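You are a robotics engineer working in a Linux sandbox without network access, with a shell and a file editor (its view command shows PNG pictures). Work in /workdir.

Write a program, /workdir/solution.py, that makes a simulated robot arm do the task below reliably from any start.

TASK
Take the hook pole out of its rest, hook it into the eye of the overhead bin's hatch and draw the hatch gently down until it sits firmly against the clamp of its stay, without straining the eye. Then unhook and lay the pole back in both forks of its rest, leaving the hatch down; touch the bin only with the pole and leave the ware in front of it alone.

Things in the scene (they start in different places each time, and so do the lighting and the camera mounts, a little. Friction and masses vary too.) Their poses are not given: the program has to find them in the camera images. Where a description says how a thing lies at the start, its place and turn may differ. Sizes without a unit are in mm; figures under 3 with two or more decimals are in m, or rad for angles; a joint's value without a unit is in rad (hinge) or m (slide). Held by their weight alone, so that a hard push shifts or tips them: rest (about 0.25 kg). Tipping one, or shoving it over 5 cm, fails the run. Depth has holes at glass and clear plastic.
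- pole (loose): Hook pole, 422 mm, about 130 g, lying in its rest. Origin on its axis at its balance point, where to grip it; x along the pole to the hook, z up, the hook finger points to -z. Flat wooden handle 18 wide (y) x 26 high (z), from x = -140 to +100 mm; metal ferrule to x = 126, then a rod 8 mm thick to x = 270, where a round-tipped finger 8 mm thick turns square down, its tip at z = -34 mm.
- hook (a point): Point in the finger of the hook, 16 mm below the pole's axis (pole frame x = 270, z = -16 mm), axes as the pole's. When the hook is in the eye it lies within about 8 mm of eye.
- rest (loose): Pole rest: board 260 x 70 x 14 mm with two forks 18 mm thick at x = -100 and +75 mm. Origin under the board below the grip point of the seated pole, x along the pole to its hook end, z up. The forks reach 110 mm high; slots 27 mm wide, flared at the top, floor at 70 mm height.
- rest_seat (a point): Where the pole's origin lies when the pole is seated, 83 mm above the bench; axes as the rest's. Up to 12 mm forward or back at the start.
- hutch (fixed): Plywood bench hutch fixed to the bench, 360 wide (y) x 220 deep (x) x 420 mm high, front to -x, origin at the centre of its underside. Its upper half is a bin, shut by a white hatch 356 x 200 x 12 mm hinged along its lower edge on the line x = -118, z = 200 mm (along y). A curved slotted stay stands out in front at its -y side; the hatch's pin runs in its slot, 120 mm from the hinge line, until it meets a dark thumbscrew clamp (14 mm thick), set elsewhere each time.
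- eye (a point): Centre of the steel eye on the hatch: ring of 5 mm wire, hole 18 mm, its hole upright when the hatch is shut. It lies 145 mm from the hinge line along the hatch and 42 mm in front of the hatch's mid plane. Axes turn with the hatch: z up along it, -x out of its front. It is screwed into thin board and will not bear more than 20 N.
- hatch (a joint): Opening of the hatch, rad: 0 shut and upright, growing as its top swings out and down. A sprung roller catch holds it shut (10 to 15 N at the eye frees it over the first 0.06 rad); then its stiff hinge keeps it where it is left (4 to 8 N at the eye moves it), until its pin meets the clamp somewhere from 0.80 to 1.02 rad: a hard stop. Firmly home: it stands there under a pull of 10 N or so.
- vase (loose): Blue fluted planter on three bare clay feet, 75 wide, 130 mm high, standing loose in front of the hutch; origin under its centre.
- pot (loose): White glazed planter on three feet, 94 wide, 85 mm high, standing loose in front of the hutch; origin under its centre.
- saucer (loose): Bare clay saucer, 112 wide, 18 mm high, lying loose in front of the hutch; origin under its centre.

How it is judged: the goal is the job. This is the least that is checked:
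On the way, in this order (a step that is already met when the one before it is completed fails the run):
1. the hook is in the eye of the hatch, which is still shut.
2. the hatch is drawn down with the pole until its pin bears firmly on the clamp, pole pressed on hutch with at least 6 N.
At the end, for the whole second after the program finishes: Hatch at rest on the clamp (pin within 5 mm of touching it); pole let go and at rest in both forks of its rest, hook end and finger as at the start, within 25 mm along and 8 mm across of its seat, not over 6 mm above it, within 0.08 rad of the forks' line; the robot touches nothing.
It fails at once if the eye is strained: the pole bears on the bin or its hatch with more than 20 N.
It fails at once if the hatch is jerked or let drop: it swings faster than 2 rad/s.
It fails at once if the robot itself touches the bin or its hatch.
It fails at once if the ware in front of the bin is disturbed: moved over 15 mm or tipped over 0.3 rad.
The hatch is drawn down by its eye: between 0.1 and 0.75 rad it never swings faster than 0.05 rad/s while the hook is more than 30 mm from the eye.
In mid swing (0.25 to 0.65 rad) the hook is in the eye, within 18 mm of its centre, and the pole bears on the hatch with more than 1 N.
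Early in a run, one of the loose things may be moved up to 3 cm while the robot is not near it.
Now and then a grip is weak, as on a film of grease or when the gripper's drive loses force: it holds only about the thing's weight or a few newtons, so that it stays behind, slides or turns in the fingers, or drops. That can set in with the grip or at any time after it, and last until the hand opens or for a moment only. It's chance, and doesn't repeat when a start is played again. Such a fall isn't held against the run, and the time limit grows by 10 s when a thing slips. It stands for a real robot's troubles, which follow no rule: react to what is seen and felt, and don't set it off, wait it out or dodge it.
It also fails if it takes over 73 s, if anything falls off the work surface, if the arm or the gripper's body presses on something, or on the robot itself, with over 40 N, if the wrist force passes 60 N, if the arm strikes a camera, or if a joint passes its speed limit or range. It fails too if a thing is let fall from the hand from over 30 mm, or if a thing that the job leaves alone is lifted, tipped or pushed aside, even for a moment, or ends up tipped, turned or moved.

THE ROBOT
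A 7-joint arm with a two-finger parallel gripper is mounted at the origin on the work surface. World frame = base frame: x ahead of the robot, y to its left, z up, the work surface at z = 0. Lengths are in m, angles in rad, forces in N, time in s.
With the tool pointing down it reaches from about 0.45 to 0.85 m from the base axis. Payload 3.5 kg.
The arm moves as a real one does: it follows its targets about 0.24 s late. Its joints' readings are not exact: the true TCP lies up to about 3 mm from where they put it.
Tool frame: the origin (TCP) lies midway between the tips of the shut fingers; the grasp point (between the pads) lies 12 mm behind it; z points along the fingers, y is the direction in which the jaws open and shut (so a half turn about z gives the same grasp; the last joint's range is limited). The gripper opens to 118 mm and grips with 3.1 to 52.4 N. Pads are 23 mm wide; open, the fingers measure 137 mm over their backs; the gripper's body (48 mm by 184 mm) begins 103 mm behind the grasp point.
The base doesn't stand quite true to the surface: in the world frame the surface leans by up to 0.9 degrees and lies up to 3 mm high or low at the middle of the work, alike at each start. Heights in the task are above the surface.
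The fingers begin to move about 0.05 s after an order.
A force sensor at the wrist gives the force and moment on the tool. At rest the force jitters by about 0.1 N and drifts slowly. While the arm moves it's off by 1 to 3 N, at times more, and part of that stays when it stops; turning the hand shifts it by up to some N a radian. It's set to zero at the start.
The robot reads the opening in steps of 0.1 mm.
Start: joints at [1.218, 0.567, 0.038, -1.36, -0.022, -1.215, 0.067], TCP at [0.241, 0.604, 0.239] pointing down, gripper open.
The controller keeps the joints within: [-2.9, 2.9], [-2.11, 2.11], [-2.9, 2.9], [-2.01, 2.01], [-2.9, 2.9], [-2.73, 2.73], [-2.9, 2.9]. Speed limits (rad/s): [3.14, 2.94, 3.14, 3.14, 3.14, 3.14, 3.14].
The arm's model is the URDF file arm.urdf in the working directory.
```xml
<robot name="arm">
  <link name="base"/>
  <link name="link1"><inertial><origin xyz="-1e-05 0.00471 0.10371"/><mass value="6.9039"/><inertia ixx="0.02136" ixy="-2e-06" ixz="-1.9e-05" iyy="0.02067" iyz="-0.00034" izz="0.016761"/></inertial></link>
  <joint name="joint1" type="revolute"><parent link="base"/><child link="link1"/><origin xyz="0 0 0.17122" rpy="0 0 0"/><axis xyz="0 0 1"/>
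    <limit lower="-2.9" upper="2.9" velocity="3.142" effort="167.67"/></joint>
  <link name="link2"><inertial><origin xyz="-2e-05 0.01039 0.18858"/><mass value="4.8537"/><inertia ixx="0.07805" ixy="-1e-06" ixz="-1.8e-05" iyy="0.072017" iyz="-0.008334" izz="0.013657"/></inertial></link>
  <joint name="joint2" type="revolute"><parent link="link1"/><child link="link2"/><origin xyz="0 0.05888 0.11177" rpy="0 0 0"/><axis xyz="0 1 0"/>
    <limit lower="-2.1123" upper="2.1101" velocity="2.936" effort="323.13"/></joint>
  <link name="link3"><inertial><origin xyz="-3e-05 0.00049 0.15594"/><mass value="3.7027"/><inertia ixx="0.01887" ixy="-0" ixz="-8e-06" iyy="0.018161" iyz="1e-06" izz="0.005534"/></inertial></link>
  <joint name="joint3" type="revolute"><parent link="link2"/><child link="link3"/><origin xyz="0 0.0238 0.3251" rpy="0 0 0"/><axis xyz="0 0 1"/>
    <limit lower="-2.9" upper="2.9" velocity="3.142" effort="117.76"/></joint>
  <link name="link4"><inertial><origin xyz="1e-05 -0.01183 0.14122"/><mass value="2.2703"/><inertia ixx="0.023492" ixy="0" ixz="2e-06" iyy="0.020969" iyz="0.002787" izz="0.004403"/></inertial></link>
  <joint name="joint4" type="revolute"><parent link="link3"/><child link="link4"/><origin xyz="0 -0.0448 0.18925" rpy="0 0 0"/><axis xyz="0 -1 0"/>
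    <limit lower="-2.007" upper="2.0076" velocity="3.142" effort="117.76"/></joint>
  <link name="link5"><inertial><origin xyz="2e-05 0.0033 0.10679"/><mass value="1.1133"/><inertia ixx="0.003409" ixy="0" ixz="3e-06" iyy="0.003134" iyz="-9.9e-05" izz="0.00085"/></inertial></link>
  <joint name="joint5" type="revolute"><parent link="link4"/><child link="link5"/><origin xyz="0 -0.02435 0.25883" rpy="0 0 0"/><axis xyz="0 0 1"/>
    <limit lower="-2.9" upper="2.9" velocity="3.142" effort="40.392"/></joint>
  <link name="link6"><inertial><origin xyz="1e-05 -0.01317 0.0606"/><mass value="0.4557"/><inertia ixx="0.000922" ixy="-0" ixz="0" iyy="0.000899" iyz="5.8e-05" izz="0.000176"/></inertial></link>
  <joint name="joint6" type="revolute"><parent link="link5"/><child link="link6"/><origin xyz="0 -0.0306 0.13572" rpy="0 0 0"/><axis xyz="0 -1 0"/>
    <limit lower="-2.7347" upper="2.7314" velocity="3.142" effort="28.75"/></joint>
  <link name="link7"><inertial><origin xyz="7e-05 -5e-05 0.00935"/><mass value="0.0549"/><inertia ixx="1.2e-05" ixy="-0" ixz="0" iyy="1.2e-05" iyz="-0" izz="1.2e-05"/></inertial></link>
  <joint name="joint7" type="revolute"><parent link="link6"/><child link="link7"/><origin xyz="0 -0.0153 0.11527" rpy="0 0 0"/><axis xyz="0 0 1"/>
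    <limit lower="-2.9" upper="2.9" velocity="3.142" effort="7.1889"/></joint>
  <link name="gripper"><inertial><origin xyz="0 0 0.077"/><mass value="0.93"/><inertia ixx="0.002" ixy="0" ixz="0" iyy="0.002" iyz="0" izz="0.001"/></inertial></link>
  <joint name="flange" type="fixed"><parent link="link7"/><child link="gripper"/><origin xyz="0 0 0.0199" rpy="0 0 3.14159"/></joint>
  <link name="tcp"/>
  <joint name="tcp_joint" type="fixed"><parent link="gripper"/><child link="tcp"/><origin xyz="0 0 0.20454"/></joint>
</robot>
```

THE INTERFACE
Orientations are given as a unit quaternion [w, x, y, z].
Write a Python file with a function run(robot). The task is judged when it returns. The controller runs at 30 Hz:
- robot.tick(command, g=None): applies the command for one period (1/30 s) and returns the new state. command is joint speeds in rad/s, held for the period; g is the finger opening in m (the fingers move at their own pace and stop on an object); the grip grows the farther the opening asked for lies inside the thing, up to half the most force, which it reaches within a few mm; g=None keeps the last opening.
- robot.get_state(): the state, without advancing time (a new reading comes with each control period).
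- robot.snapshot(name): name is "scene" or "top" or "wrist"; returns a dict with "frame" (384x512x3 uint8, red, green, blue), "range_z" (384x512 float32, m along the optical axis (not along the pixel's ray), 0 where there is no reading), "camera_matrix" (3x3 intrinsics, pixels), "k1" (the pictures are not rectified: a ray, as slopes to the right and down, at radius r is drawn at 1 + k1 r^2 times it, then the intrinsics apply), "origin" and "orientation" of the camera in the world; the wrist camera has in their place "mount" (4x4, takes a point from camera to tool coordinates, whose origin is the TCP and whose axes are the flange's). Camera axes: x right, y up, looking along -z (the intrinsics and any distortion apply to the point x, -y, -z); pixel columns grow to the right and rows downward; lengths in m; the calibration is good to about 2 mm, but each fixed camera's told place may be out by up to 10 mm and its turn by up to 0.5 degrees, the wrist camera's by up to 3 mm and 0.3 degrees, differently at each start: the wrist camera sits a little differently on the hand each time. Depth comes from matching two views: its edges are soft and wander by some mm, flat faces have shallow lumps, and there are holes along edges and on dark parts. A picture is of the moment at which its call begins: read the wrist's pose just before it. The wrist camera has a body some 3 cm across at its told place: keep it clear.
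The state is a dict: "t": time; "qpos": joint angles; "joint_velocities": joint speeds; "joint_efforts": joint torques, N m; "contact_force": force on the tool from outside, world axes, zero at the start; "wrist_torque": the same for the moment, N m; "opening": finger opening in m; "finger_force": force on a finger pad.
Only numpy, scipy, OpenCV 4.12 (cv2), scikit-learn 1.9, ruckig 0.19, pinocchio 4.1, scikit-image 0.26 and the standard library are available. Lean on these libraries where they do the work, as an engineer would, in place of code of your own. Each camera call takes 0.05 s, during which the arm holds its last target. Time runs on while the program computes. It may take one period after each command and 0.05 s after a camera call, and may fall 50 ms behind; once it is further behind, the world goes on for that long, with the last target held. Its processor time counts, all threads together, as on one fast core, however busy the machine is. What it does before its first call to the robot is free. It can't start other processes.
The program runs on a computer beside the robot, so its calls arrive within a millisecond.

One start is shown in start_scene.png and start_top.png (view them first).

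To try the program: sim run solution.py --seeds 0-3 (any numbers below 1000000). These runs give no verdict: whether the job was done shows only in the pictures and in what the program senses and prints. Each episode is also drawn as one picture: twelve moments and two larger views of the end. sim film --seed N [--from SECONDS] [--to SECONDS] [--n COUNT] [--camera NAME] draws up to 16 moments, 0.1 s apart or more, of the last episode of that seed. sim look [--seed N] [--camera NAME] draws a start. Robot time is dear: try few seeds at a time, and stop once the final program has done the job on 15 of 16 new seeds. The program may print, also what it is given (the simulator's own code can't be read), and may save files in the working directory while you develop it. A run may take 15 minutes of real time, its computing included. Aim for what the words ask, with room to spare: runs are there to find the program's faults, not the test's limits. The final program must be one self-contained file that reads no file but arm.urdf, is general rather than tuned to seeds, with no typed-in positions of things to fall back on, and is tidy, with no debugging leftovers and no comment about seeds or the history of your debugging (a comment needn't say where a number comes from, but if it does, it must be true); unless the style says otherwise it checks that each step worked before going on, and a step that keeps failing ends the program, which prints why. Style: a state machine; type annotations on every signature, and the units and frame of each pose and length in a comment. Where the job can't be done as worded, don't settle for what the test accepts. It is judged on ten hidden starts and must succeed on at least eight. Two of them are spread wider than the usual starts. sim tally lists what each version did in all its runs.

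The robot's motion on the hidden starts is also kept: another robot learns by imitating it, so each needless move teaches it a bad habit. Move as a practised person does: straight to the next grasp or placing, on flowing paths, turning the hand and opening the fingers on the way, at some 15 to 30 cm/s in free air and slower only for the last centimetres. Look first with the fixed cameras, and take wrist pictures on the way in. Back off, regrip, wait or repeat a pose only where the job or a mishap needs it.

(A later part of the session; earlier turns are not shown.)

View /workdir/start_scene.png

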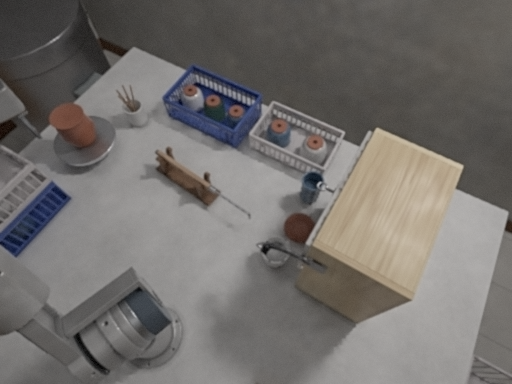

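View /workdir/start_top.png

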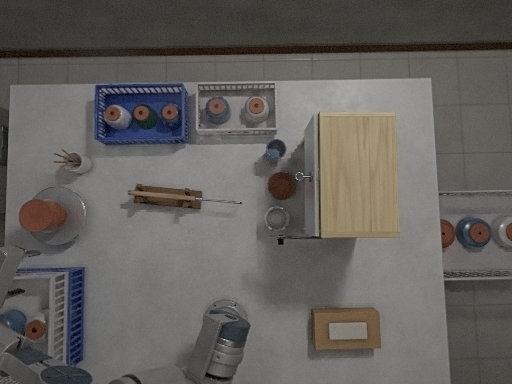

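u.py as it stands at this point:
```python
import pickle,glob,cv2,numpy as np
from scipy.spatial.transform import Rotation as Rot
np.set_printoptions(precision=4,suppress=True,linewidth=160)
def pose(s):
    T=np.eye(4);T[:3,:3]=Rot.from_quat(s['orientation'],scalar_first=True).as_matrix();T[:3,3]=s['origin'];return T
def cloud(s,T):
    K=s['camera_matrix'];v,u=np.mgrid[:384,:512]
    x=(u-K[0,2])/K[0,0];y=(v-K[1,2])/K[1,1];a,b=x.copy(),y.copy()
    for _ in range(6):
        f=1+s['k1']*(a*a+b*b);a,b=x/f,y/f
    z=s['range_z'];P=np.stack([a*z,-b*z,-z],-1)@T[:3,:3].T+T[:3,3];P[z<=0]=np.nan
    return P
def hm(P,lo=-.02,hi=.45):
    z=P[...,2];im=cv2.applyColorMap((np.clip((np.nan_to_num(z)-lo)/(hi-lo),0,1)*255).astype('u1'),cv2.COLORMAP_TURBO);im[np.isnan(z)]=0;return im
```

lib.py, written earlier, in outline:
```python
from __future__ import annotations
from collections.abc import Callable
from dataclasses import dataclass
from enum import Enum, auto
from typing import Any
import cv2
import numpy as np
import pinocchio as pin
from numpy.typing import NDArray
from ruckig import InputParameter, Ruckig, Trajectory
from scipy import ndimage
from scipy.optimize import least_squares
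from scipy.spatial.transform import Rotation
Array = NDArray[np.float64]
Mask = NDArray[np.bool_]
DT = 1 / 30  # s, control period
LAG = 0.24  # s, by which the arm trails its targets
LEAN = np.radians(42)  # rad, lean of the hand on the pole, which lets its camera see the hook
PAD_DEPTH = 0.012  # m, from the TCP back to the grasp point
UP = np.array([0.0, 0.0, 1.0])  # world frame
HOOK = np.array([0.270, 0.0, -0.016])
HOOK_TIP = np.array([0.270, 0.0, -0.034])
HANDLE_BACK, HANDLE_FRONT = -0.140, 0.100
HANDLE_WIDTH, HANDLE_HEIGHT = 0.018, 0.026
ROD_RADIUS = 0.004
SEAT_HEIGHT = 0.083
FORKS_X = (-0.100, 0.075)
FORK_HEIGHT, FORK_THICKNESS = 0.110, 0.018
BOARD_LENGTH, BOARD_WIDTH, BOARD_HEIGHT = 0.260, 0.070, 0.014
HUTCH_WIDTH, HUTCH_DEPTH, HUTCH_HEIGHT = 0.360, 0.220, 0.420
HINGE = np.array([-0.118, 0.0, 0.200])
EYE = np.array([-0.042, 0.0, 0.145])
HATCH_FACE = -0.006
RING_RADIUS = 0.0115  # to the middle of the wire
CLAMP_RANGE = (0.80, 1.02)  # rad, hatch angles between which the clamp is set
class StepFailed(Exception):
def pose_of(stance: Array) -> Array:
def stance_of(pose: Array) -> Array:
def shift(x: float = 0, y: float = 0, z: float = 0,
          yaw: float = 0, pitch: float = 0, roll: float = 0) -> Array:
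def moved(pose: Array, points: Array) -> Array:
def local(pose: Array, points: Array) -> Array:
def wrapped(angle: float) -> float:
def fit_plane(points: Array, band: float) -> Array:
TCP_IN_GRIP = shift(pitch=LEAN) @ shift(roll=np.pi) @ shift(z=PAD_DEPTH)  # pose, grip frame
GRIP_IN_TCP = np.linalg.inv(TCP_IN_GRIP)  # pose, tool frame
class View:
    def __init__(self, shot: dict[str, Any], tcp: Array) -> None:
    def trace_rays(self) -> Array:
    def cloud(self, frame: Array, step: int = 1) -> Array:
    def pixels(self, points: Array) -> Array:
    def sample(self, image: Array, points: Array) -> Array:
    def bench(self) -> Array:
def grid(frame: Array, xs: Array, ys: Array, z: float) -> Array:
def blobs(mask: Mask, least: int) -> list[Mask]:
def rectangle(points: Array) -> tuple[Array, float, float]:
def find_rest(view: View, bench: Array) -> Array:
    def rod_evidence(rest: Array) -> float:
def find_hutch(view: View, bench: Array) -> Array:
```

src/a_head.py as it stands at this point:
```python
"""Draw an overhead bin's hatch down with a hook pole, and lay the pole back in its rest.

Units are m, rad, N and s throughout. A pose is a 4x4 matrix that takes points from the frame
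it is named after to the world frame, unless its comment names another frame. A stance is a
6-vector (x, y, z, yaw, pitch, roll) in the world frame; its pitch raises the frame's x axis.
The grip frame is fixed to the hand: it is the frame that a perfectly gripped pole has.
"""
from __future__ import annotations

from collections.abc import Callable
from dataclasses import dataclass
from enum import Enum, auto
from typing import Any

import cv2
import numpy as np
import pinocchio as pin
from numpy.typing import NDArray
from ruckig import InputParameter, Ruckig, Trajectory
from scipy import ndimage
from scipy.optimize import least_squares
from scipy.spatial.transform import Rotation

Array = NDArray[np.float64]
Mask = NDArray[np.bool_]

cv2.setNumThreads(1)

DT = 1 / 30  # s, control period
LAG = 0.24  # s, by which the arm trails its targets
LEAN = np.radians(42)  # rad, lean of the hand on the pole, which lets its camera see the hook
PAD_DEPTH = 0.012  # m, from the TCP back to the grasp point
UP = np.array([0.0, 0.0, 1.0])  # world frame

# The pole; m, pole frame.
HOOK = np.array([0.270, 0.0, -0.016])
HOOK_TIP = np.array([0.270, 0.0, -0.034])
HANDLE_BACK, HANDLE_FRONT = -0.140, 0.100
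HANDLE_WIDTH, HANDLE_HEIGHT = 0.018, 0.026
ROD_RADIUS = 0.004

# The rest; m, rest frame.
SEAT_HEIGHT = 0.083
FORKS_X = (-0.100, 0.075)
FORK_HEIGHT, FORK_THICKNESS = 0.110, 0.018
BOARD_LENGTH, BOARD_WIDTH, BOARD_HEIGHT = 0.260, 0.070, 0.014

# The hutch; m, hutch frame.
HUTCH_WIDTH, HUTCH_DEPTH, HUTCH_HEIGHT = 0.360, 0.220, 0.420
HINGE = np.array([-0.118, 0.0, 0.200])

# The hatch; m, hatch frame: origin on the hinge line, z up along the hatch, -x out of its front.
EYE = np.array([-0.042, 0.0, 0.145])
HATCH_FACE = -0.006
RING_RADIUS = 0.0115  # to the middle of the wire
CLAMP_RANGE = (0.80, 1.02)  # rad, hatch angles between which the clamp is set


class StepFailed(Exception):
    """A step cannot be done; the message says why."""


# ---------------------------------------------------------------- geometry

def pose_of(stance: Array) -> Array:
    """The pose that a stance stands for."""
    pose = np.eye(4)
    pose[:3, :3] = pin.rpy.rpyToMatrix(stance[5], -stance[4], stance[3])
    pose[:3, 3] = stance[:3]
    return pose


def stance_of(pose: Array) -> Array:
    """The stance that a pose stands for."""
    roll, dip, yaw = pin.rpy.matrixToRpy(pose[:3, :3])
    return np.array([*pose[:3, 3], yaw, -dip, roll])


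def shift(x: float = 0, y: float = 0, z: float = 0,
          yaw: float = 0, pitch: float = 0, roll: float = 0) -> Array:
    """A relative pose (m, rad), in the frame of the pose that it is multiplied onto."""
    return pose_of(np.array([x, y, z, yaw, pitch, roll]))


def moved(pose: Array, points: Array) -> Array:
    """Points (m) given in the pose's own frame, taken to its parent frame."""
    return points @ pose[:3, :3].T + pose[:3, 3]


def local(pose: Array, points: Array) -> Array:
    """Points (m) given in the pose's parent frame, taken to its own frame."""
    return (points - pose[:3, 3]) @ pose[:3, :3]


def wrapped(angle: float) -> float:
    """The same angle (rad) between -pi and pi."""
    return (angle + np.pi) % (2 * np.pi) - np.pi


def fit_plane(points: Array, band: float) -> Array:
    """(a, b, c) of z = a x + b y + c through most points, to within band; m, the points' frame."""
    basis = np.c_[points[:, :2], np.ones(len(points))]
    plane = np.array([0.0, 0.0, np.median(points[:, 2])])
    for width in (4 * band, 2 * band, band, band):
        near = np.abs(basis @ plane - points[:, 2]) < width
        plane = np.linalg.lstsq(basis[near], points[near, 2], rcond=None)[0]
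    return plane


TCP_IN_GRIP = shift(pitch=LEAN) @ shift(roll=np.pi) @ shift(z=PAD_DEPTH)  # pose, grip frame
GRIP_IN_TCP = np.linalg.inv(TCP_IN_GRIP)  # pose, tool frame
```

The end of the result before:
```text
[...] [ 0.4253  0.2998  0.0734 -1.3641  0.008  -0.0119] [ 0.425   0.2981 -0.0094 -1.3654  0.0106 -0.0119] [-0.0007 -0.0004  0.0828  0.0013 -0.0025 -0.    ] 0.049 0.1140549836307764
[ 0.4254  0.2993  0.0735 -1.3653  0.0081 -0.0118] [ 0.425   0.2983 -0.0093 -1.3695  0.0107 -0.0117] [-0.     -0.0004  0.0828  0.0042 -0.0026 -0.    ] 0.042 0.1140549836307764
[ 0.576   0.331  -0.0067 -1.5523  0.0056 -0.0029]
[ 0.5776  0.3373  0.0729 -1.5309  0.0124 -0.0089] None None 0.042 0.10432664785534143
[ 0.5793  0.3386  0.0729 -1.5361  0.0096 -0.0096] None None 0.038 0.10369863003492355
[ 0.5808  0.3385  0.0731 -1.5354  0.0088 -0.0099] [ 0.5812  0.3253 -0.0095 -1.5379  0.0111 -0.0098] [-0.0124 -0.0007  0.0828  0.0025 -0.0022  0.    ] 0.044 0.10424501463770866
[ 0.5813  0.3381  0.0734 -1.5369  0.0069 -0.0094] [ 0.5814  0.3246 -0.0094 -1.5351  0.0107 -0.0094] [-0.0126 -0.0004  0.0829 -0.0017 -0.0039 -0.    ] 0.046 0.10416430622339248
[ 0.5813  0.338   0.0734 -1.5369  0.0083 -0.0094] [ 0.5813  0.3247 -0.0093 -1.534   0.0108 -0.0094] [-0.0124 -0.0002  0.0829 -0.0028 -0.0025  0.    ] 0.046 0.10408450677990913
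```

```bash
cd /workdir; cat > src/x2.py <<'E'
def run(robot):
    robot=Rec(robot);arm=Arm(robot)
    v=arm.look('top');b=v.bench();rest=find_rest(v,b);h=find_hutch(v,b)
    seat=rest@shift(z=.083)
    arm.opening=.05
    arm.aim(seat@shift(x=-.02,z=.08),.3)
    arm.follow(.01);v=arm.look('wrist');p=locate_seated_pole(v,rest)
    arm.aim(p@shift(z=.03),.15);arm.follow(.02)
    v=arm.look('wrist');p=locate_seated_pole(v,rest);rest=locate_rest(v,rest)
    arm.aim(p,.08);arm.follow();arm.wait(.2);arm.opening=0.008;arm.wait(.5)
    print(arm.state['opening'],arm.state['finger_force'],arm.state['contact_force'])
    arm.aim(p@shift(z=.07),.15);arm.follow(.025)
    hp=locate_held_pole(arm.look('wrist'));print(stance_of(hp))
    eye=h@shift(*(HINGE+EYE))
    at=lambda x,z,pitch=.12:eye@shift(x=x,z=z,pitch=pitch)@shift(*-HOOK)
    arm.aim(at(-.07,.07),.28);arm.follow(.05)
    arm.look('wrist');arm.follow(.02)
    arm.aim(at(-.005,.05),.12);arm.follow(.06);arm.look('wrist');arm.follow(.02);arm.look('wrist');arm.follow();arm.wait(.5)
    v=arm.look('wrist');arm.look('top');arm.look('scene');print(stance_of(locate_held_pole(v)))
    arm.aim(at(-.09,.07),.2);arm.follow(.05)
    arm.aim(p@shift(z=.07),.28);arm.follow(.03);arm.look('wrist');arm.follow(.005);arm.look('wrist')
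    arm.aim(p@shift(z=.01),.12);arm.follow(.02);arm.look('wrist');arm.aim(p@shift(z=-.001),.02);arm.follow();arm.wait(.4)
    print(arm.state['contact_force'])
    arm.opening=.05;arm.wait(.3);arm.aim(p@shift(z=.08),.2);arm.follow();arm.wait(.3);arm.look('wrist')
    robot.save('x2')
E
cat lib.py src/log.py src/x2.py > x.py && sim run x.py --seeds 1,4,6
cat > t5.py <<'E'
from u import *
from lib import *
K=Kinematics()
rows=[]
for f in sorted(glob.glob('d/x2*')):
    L,S=pickle.load(open(f,'rb'))
    r=[];h=[]
    for n,st,x in S:
        if n!='wrist':continue
        v=View(x,K.tcp(st['qpos']));r.append(x['frame'][...,::-1]);h.append(hm(v.cloud(np.eye(4)),-.02,.45))
    rows+=[np.hstack([r[i] for i in (3,5,6,8)])]
rows.append(np.hstack([h[i] for i in (3,5,6,8)]))
cv2.imwrite('m.png',np.vstack(rows))
E
python3 t5.py
```

View /workdir/m.png

```text
seed 1: ran (15.07 s)
  peaks (forces smoothed over 0.04 s; joint_speed as a share of its limit): {'wrist_N': 9.31, 'joint_speed': 0.54}
  printed:
    0.017856 26.181678771972656 [-0.0559  0.3525  4.5604]
    [-0.0005  0.002  -0.0014 -0.0024  0.0002  0.    ]
    [-0.0005  0.002  -0.0012 -0.0015 -0.0007 -0.    ]
    [-0.1039  0.9601  8.9102]
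    saved d/x2_29330277.pkl
seed 4: ran (14.87 s)
  peaks (forces smoothed over 0.04 s; joint_speed as a share of its limit): {'wrist_N': 13.0, 'joint_speed': 0.62}
  printed:
    0.017856 26.179105639457703 [0.4951 1.3676 2.9293]
    [ 0.0005  0.     -0.0006 -0.0022  0.0017  0.    ]
    [ 0.      0.     -0.0006 -0.0009  0.0024 -0.    ]
    [-1.0325  4.6594 12.0855]
    saved d/x2_29325677.pkl
seed 6: ran (14.97 s)
  peaks (forces smoothed over 0.04 s; joint_speed as a share of its limit): {'wrist_N': 10.46, 'joint_speed': 0.58}
  printed:
    0.017856 26.19054615497589 [-0.6579 -0.2927  3.081 ]
    [ 0.0005 -0.0011 -0.0008  0.0009  0.0016  0.    ]
    [ 0.0005 -0.0011 -0.0007  0.0011  0.0002 -0.    ]
    [-1.6376  2.3705 10.4428]
    saved d/x2_29335136.pkl
seed 1 drawn, picture: /workdir/pics/film_14_1.png
seed 4 drawn, picture: /workdir/pics/film_14_4.png
seed 6 drawn, picture: /workdir/pics/film_14_6.png
3 run
```

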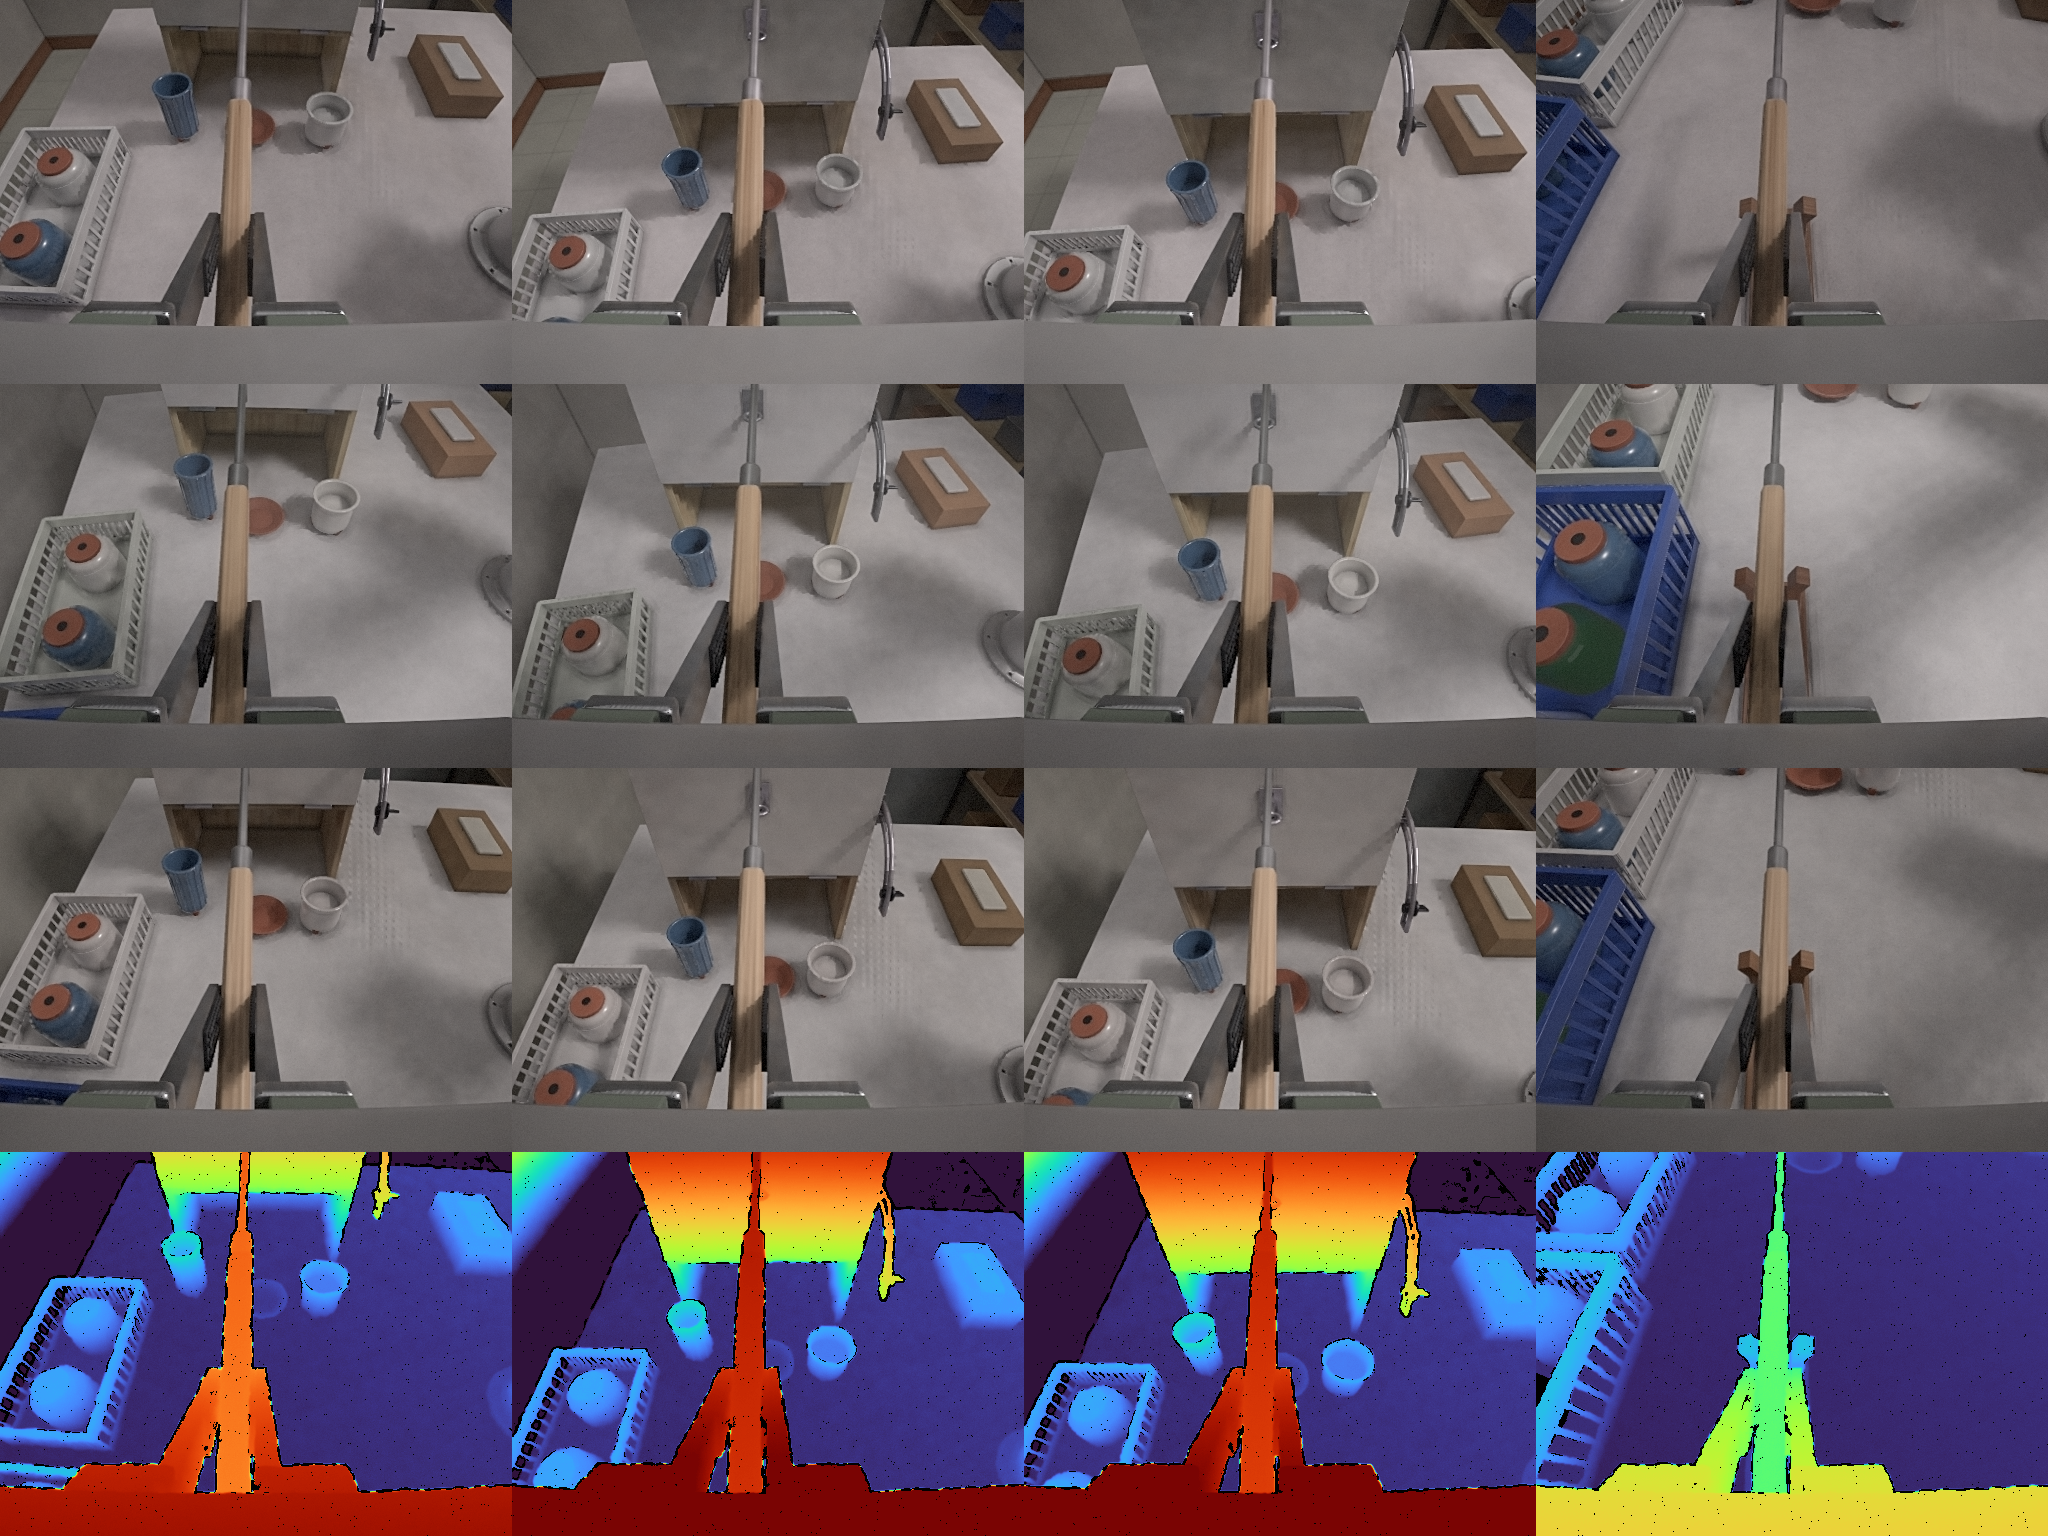

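```bash
cd /workdir; cat > src/c_hatch.py <<'E'

def hatch_pose(hutch: Array, angle: float) -> Array:
    """Pose of the hatch when it is open by this angle (rad)."""
    return hutch @ shift(*HINGE, pitch=angle)


def refine_hutch(view: View, guess: Array) -> Array | None:
    """Pose of the hutch, from the wrist camera's view of the shut hatch; guess: good to 3 cm."""
    hutch = on_bench(view.bench(), guess)
    points = view.cloud(hatch_pose(hutch, 0)).reshape(-1, 3)
    x, y, z = points[(np.abs(points[:, 0]) < 0.05) & (np.abs(points[:, 2] - 0.1) < 0.085)].T
    face = np.abs(np.abs(y) - 0.095) < 0.05
    if np.count_nonzero(face) < 1000:
        return None
    skew, lean, offset = fit_plane(np.c_[y, z - EYE[2], x][face][::3], 0.002)
    flush = np.abs(x - skew * y - lean * (z - EYE[2]) - offset) < 0.004
    middles = []
    for height in np.arange(0.02, 0.18, 0.005):
        across = y[flush & (np.abs(z - height) < 0.0025)]
        if len(across) > 100 and abs(np.ptp(across) - HATCH_WIDTH) < 0.012:
            middles.append((across.min() + across.max()) / 2)
    if len(middles) < 4:
        return None
    middle = np.median(middles)
    print(lean,np.std(middles),len(middles))
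    face_middle = shift(HINGE[0] + offset + skew * middle, middle, yaw=-skew)
    return hutch @ face_middle @ shift(x=-HINGE[0] - HATCH_FACE)

E
sed -i 's/^HATCH_FACE = -0.006/HATCH_WIDTH, HATCH_HEIGHT = 0.356, 0.200\nHATCH_FACE = -0.006/' src/a_head.py
cat src/a_head.py src/b_view.py src/c_fit.py src/c_hatch.py src/d_arm.py > lib.py
cat > t6.py <<'E'
from u import *
from lib import *
K=Kinematics()
f_=lambda p: None if p is None else stance_of(p)
rows=[]
for f in sorted(glob.glob('d/x2*')):
    L,S=pickle.load(open(f,'rb'))
    v=View(S[0][2],np.eye(4));h0=find_hutch(v,v.bench());print('top',f_(h0))
    W=[(st,x) for n,st,x in S if n=='wrist']
    r=[]
    for i in (3,4,5,6):
        st,x=W[i];v=View(x,K.tcp(st['qpos']));h=refine_hutch(v,h0);print(f_(h))
        if i<5:continue
        H=hatch_pose(h,0);im=cv2.resize(x['frame'][...,::-1],None,fx=6,fy=6,interpolation=cv2.INTER_CUBIC)
        im=np.clip(im*1.5,0,255).astype('u1')
        a=np.linspace(0,2*np.pi,16)
        for p in v.pixels(moved(H,EYE+.0115*np.c_[np.cos(a),np.sin(a),0*a])): cv2.circle(im,tuple(int(c*6+2.5) for c in p),1,(0,0,255),-1)
        r.append(im[:400,1250:1650])
    # stay side view
    P=v.cloud(H).reshape(-1,3);c=v.colour.reshape(-1,3)
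    m=(P[:,1]<-.15)&(P[:,1]>-.25)&(P[:,0]<-.02)&(P[:,0]>-.2)&(P[:,2]>-.02);P=P[m];c=c[m]
    ang=np.arctan2(-P[:,0],P[:,2]);rad=np.hypot(P[:,0],P[:,2])
    A=np.full((400,700,3),(80,40,0),'u1')
    for a_,r_,p,cc in zip(ang,rad,P,c):
        cc=[float(min(255,k*2)) for k in cc[::-1]]
        cv2.circle(A,(int(a_*500),int((-.16-p[1])*3000)),2,cc,-1);cv2.circle(A,(int(a_*500),int(300+(r_-.12)*3000)),2,cc,-1)
    for k in range(14):cv2.line(A,(k*50,0),(k*50,10),(0,255,255))
    for k in range(7):cv2.line(A,(0,k*30),(10,k*30),(0,255,255))
    r+=[im[300:1100:2,2100:2700:2],A]
    rows.append(np.hstack(r))
cv2.imwrite('m.png',np.vstack(rows))
t=np.array([l[2]['t'] for l in L]);c=S[0][1]['qpos']+np.cumsum([l[0] for l in L],0)/30
for i in range(len(L)-75,len(L)-30):print(round(t[i],3),K.tcp(c[i])[:3,3],K.tcp(L[i][2]['qpos'])[:3,3],L[i][2]['contact_force'],L[i][2]['wrist_torque'])
q=np.array([l[2]['qpos'] for l in L])
from scipy.signal import lfilter
def model(p):
    tt=np.arange(0,t[-1],.002);u=np.interp(tt-p[0],t,c[:,6])-c[0,6]
    for T in p[1:]: a=np.exp(-.002/T);u=lfilter([1-a],[1,-a],u)
    return np.interp(t,tt,u)+c[0,6]-q[:,6]
r=least_squares(model,[.1,.1,.03],bounds=(1e-3,1));print(r.x,np.abs(r.fun).max())
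E
python3 t6.py
```

View /workdir/m.png

```text
top [ 0.4518 -0.4688 -0.0008 -1.6455  0.0126 -0.0017]
-0.011397480240649247 0.0007714046 6
[ 0.4572 -0.4701 -0.0011 -1.631   0.0105 -0.0103]
-0.0026984571918858987 0.0027278538 27
[ 0.4554 -0.4707 -0.0013 -1.6312  0.0095 -0.0103]
0.0009505184204599299 0.0035813767 31
[ 0.4552 -0.4706 -0.0013 -1.6316  0.0091 -0.0104]
-0.0010565457528354388 0.0020677475 28
[ 0.4555 -0.4706 -0.0012 -1.6314  0.0088 -0.0101]
top [ 0.4568 -0.4365 -0.002  -1.7252  0.006  -0.0019]
-0.0008409958156993568 0.00059845054 5
[ 0.4619 -0.4503 -0.0006 -1.7259  0.0105 -0.0082]
0.0004951550329939736 0.0035662036 23
[ 0.4607 -0.45   -0.0007 -1.7264  0.01   -0.0085]
0.0019556360086071694 0.0028451525 28
[ 0.4607 -0.45   -0.0007 -1.7262  0.0099 -0.0082]
0.0012918606132811226 0.0026967076 29
[ 0.4607 -0.45   -0.0006 -1.7266  0.0095 -0.0081]
top [ 0.5081 -0.4606  0.007  -1.5514  0.018   0.0011]
-0.004580908232667675 0.000629899 10
[ 0.5041 -0.4527  0.0008 -1.5565  0.0097 -0.0098]
0.0005048726589013657 0.0030038515 27
[ 0.5028 -0.4526  0.0007 -1.5562  0.0092 -0.0099]
0.0008666071007250604 0.0029473065 31
[ 0.5033 -0.4523  0.0007 -1.5563  0.0089 -0.0097]
0.0007289958524661962 0.0028421606 31
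[ 0.503  -0.4524  0.0009 -1.557   0.0088 -0.0095]
11.15 [0.4986 0.3105 0.0778] [0.5    0.3125 0.0993] [ 0.3965 -0.6073 -0.7233] [0.6456 0.0889 0.0059]
11.183 [0.4986 0.3105 0.0758] [0.4999 0.3123 0.0963] [ 0.4244 -1.1783 -0.9301] [0.6394 0.0835 0.0192]
11.217 [0.4986 0.3105 0.0743] [0.4998 0.3121 0.0932] [ 0.2742 -0.776  -0.1527] [0.6454 0.0876 0.0281]
11.25 [0.4986 0.3105 0.0732] [0.4996 0.312  0.0902] [-0.3152 -0.9166 -0.8303] [0.6502 0.0982 0.012 ]
11.283 [0.4986 0.3105 0.0724] [0.4994 0.3118 0.0872] [-0.8161 -1.0251 -0.472 ] [0.6508 0.0906 0.0231]
11.317 [0.4985 0.3105 0.0717] [0.4993 0.3117 0.0845] [-0.5231 -0.7675 -1.1001] [0.6611 0.0728 0.0098]
11.35 [0.4985 0.3105 0.071 ] [0.4991 0.3116 0.082 ] [-0.2528 -0.6763 -0.9057] [0.6589 0.1042 0.0181]
11.383 [0.4985 0.3105 0.0704] [0.499  0.3115 0.0799] [-0.5171 -0.5495 -1.0013] [0.6776 0.0898 0.0232]
11.417 [0.4985 0.3104 0.0697] [0.4989 0.3114 0.0781] [-0.3905 -0.5903 -0.9966] [0.6644 0.0942 0.0067]
11.45 [0.4985 0.3104 0.069 ] [0.4988 0.3113 0.0766] [-0.3744 -0.8456 -0.8871] [0.6626 0.0798 0.0144]
11.483 [0.4985 0.3104 0.0684] [0.4988 0.3113 0.0753] [-0.2904 -0.8207 -0.431 ] [0.6615 0.0766 0.0129]
11.517 [0.4985 0.3104 0.0677] [0.4988 0.3113 0.0742] [-0.0743 -0.6558 -0.4708] [0.6522 0.073  0.0289]
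11.55 [0.4985 0.3104 0.067 ] [0.4988 0.3113 0.0733] [-0.1945 -0.7557 -0.4363] [0.6604 0.0833 0.0158]
11.583 [0.4985 0.3104 0.0665] [0.4988 0.3113 0.0724] [ 0.0451 -1.1706 -0.6463] [0.6418 0.0791 0.0176]
11.617 [0.4985 0.3104 0.0661] [0.4988 0.3113 0.0716] [-0.1988 -0.8421 -0.6143] [0.6562 0.0821 0.021 ]
11.65 [0.4985 0.3104 0.0659] [0.4988 0.3113 0.0708] [-0.307  -1.1064 -0.7212] [0.6407 0.087  0.0114]
11.683 [0.4985 0.3104 0.0659] [0.4988 0.3113 0.07  ] [ 0.077  -0.8526 -0.6991] [0.6425 0.0837 0.025 ]
11.717 [0.4985 0.3104 0.0659] [0.4987 0.3113 0.0693] [ 0.0646 -0.6159 -0.3976] [0.6417 0.093  0.0147]
11.75 [0.4985 0.3104 0.0659] [0.4987 0.3113 0.0687] [-0.0772 -0.74   -0.3313] [0.6337 0.0964 0.0089]
11.783 [0.4985 0.3104 0.0659] [0.4986 0.3113 0.0682] [-0.0578 -0.762  -0.3917] [0.6529 0.0931 0.019 ]
11.817 [0.4985 0.3104 0.0659] [0.4986 0.3112 0.0679] [-0.8474  0.564   5.2231] [ 0.0425  0.1358 -0.0737]
11.85 [0.4985 0.3104 0.0659] [0.4987 0.3112 0.0678] [-1.0932  2.6508 11.207 ] [-0.4383  0.1202 -0.0896]
11.883 [0.4985 0.3104 0.0659] [0.4987 0.3112 0.0679] [-1.8232  2.7421 10.7514] [-0.379   0.1656 -0.1194]
11.917 [0.4985 0.3104 0.0659] [0.4987 0.3112 0.0678] [-1.4271  2.3996 10.6913] [-0.3814  0.1646 -0.1001]
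11.95 [0.4985 0.3104 0.0659] [0.4986 0.3112 0.0678] [-1.2636  2.2148 10.3888] [-0.426   0.1501 -0.0837]
11.983 [0.4985 0.3104 0.0659] [0.4987 0.3112 0.0679] [-1.6636  2.3314 10.5544] [-0.4114  0.1597 -0.0915]
12.017 [0.4985 0.3104 0.0659] [0.4986 0.3112 0.0678] [-1.7298  2.4218 10.5196] [-0.3869  0.1635 -0.0811]
12.05 [0.4985 0.3104 0.0659] [0.4987 0.3112 0.0679] [-1.4988  2.4675 10.4656] [-0.4037  0.1739 -0.1003]
12.083 [0.4985 0.3104 0.0659] [0.4986 0.3112 0.0678] [-1.6376  2.3705 10.4428] [-0.4017  0.1602 -0.081 ]
12.117 [0.4985 0.3104 0.0659] [0.4987 0.3112 0.0679] [-1.6905  2.2655 10.3632] [-0.4003  0.1629 -0.0683]
12.15 [0.4985 0.3104 0.0659] [0.4986 0.3112 0.0677] [-1.509  -0.9577  1.197 ] [ 0.4403  0.1541 -0.0793]
12.183 [0.4985 0.3104 0.0659] [0.4989 0.3114 0.0674] [ 0.0647 -0.5773  1.0725] [0.46   0.0596 0.0359]
12.217 [0.4985 0.3104 0.0659] [0.4989 0.3114 0.0671] [-0.4394 -0.9723  0.185 ] [0.4923 0.0884 0.0176]
12.25 [0.4985 0.3104 0.0659] [0.4989 0.3113 0.0669] [-0.3205 -0.9977  0.5982] [0.4638 0.0767 0.0328]
12.283 [0.4985 0.3104 0.0659] [0.4988 0.3113 0.0668] [-0.4136 -1.0418  0.2634] [0.466  0.0696 0.0325]
12.317 [0.4985 0.3104 0.0659] [0.4988 0.3112 0.0667] [-0.2662 -0.9836  0.2333] [0.4798 0.0679 0.0236]
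12.35 [0.4985 0.3104 0.0659] [0.4988 0.3112 0.0666] [-0.3444 -1.1601  0.6438] [0.4734 0.0821 0.0259]
12.383 [0.4985 0.3104 0.0659] [0.4988 0.3112 0.0666] [-0.5625 -1.212   0.7678] [0.4682 0.0884 0.0319]
12.417 [0.4985 0.3104 0.0659] [0.4988 0.3112 0.0666] [-0.4179 -0.9344  0.718 ] [0.4562 0.0833 0.0235]
12.45 [0.4985 0.3104 0.0661] [0.4988 0.3112 0.0666] [-0.6642 -0.965   0.7366] [0.4751 0.0862 0.0223]
12.483 [0.4985 0.3104 0.0665] [0.4988 0.3112 0.0666] [-0.3049 -0.9183  0.698 ] [0.4647 0.07   0.0263]
12.517 [0.4985 0.3104 0.0673] [0.4988 0.3112 0.0666] [-0.4968 -1.0287  0.7479] [0.4639 0.0558 0.0211]
12.55 [0.4985 0.3104 0.0687] [0.4988 0.3112 0.0666] [-0.2094 -0.9874  0.8388] [0.4708 0.0841 0.019 ]
12.583 [0.4985 0.3105 0.0707] [0.4988 0.3112 0.0666] [-0.4634 -1.1004  0.6704] [0.4654 0.0786 0.0103]
12.617 [0.4986 0.3105 0.0733] [0.4988 0.3112 0.0666] [-0.371  -1.3724  0.9538] [0.465  0.0723 0.0204]
[0.052  0.127  0.0513] 0.0023945044104070057
```

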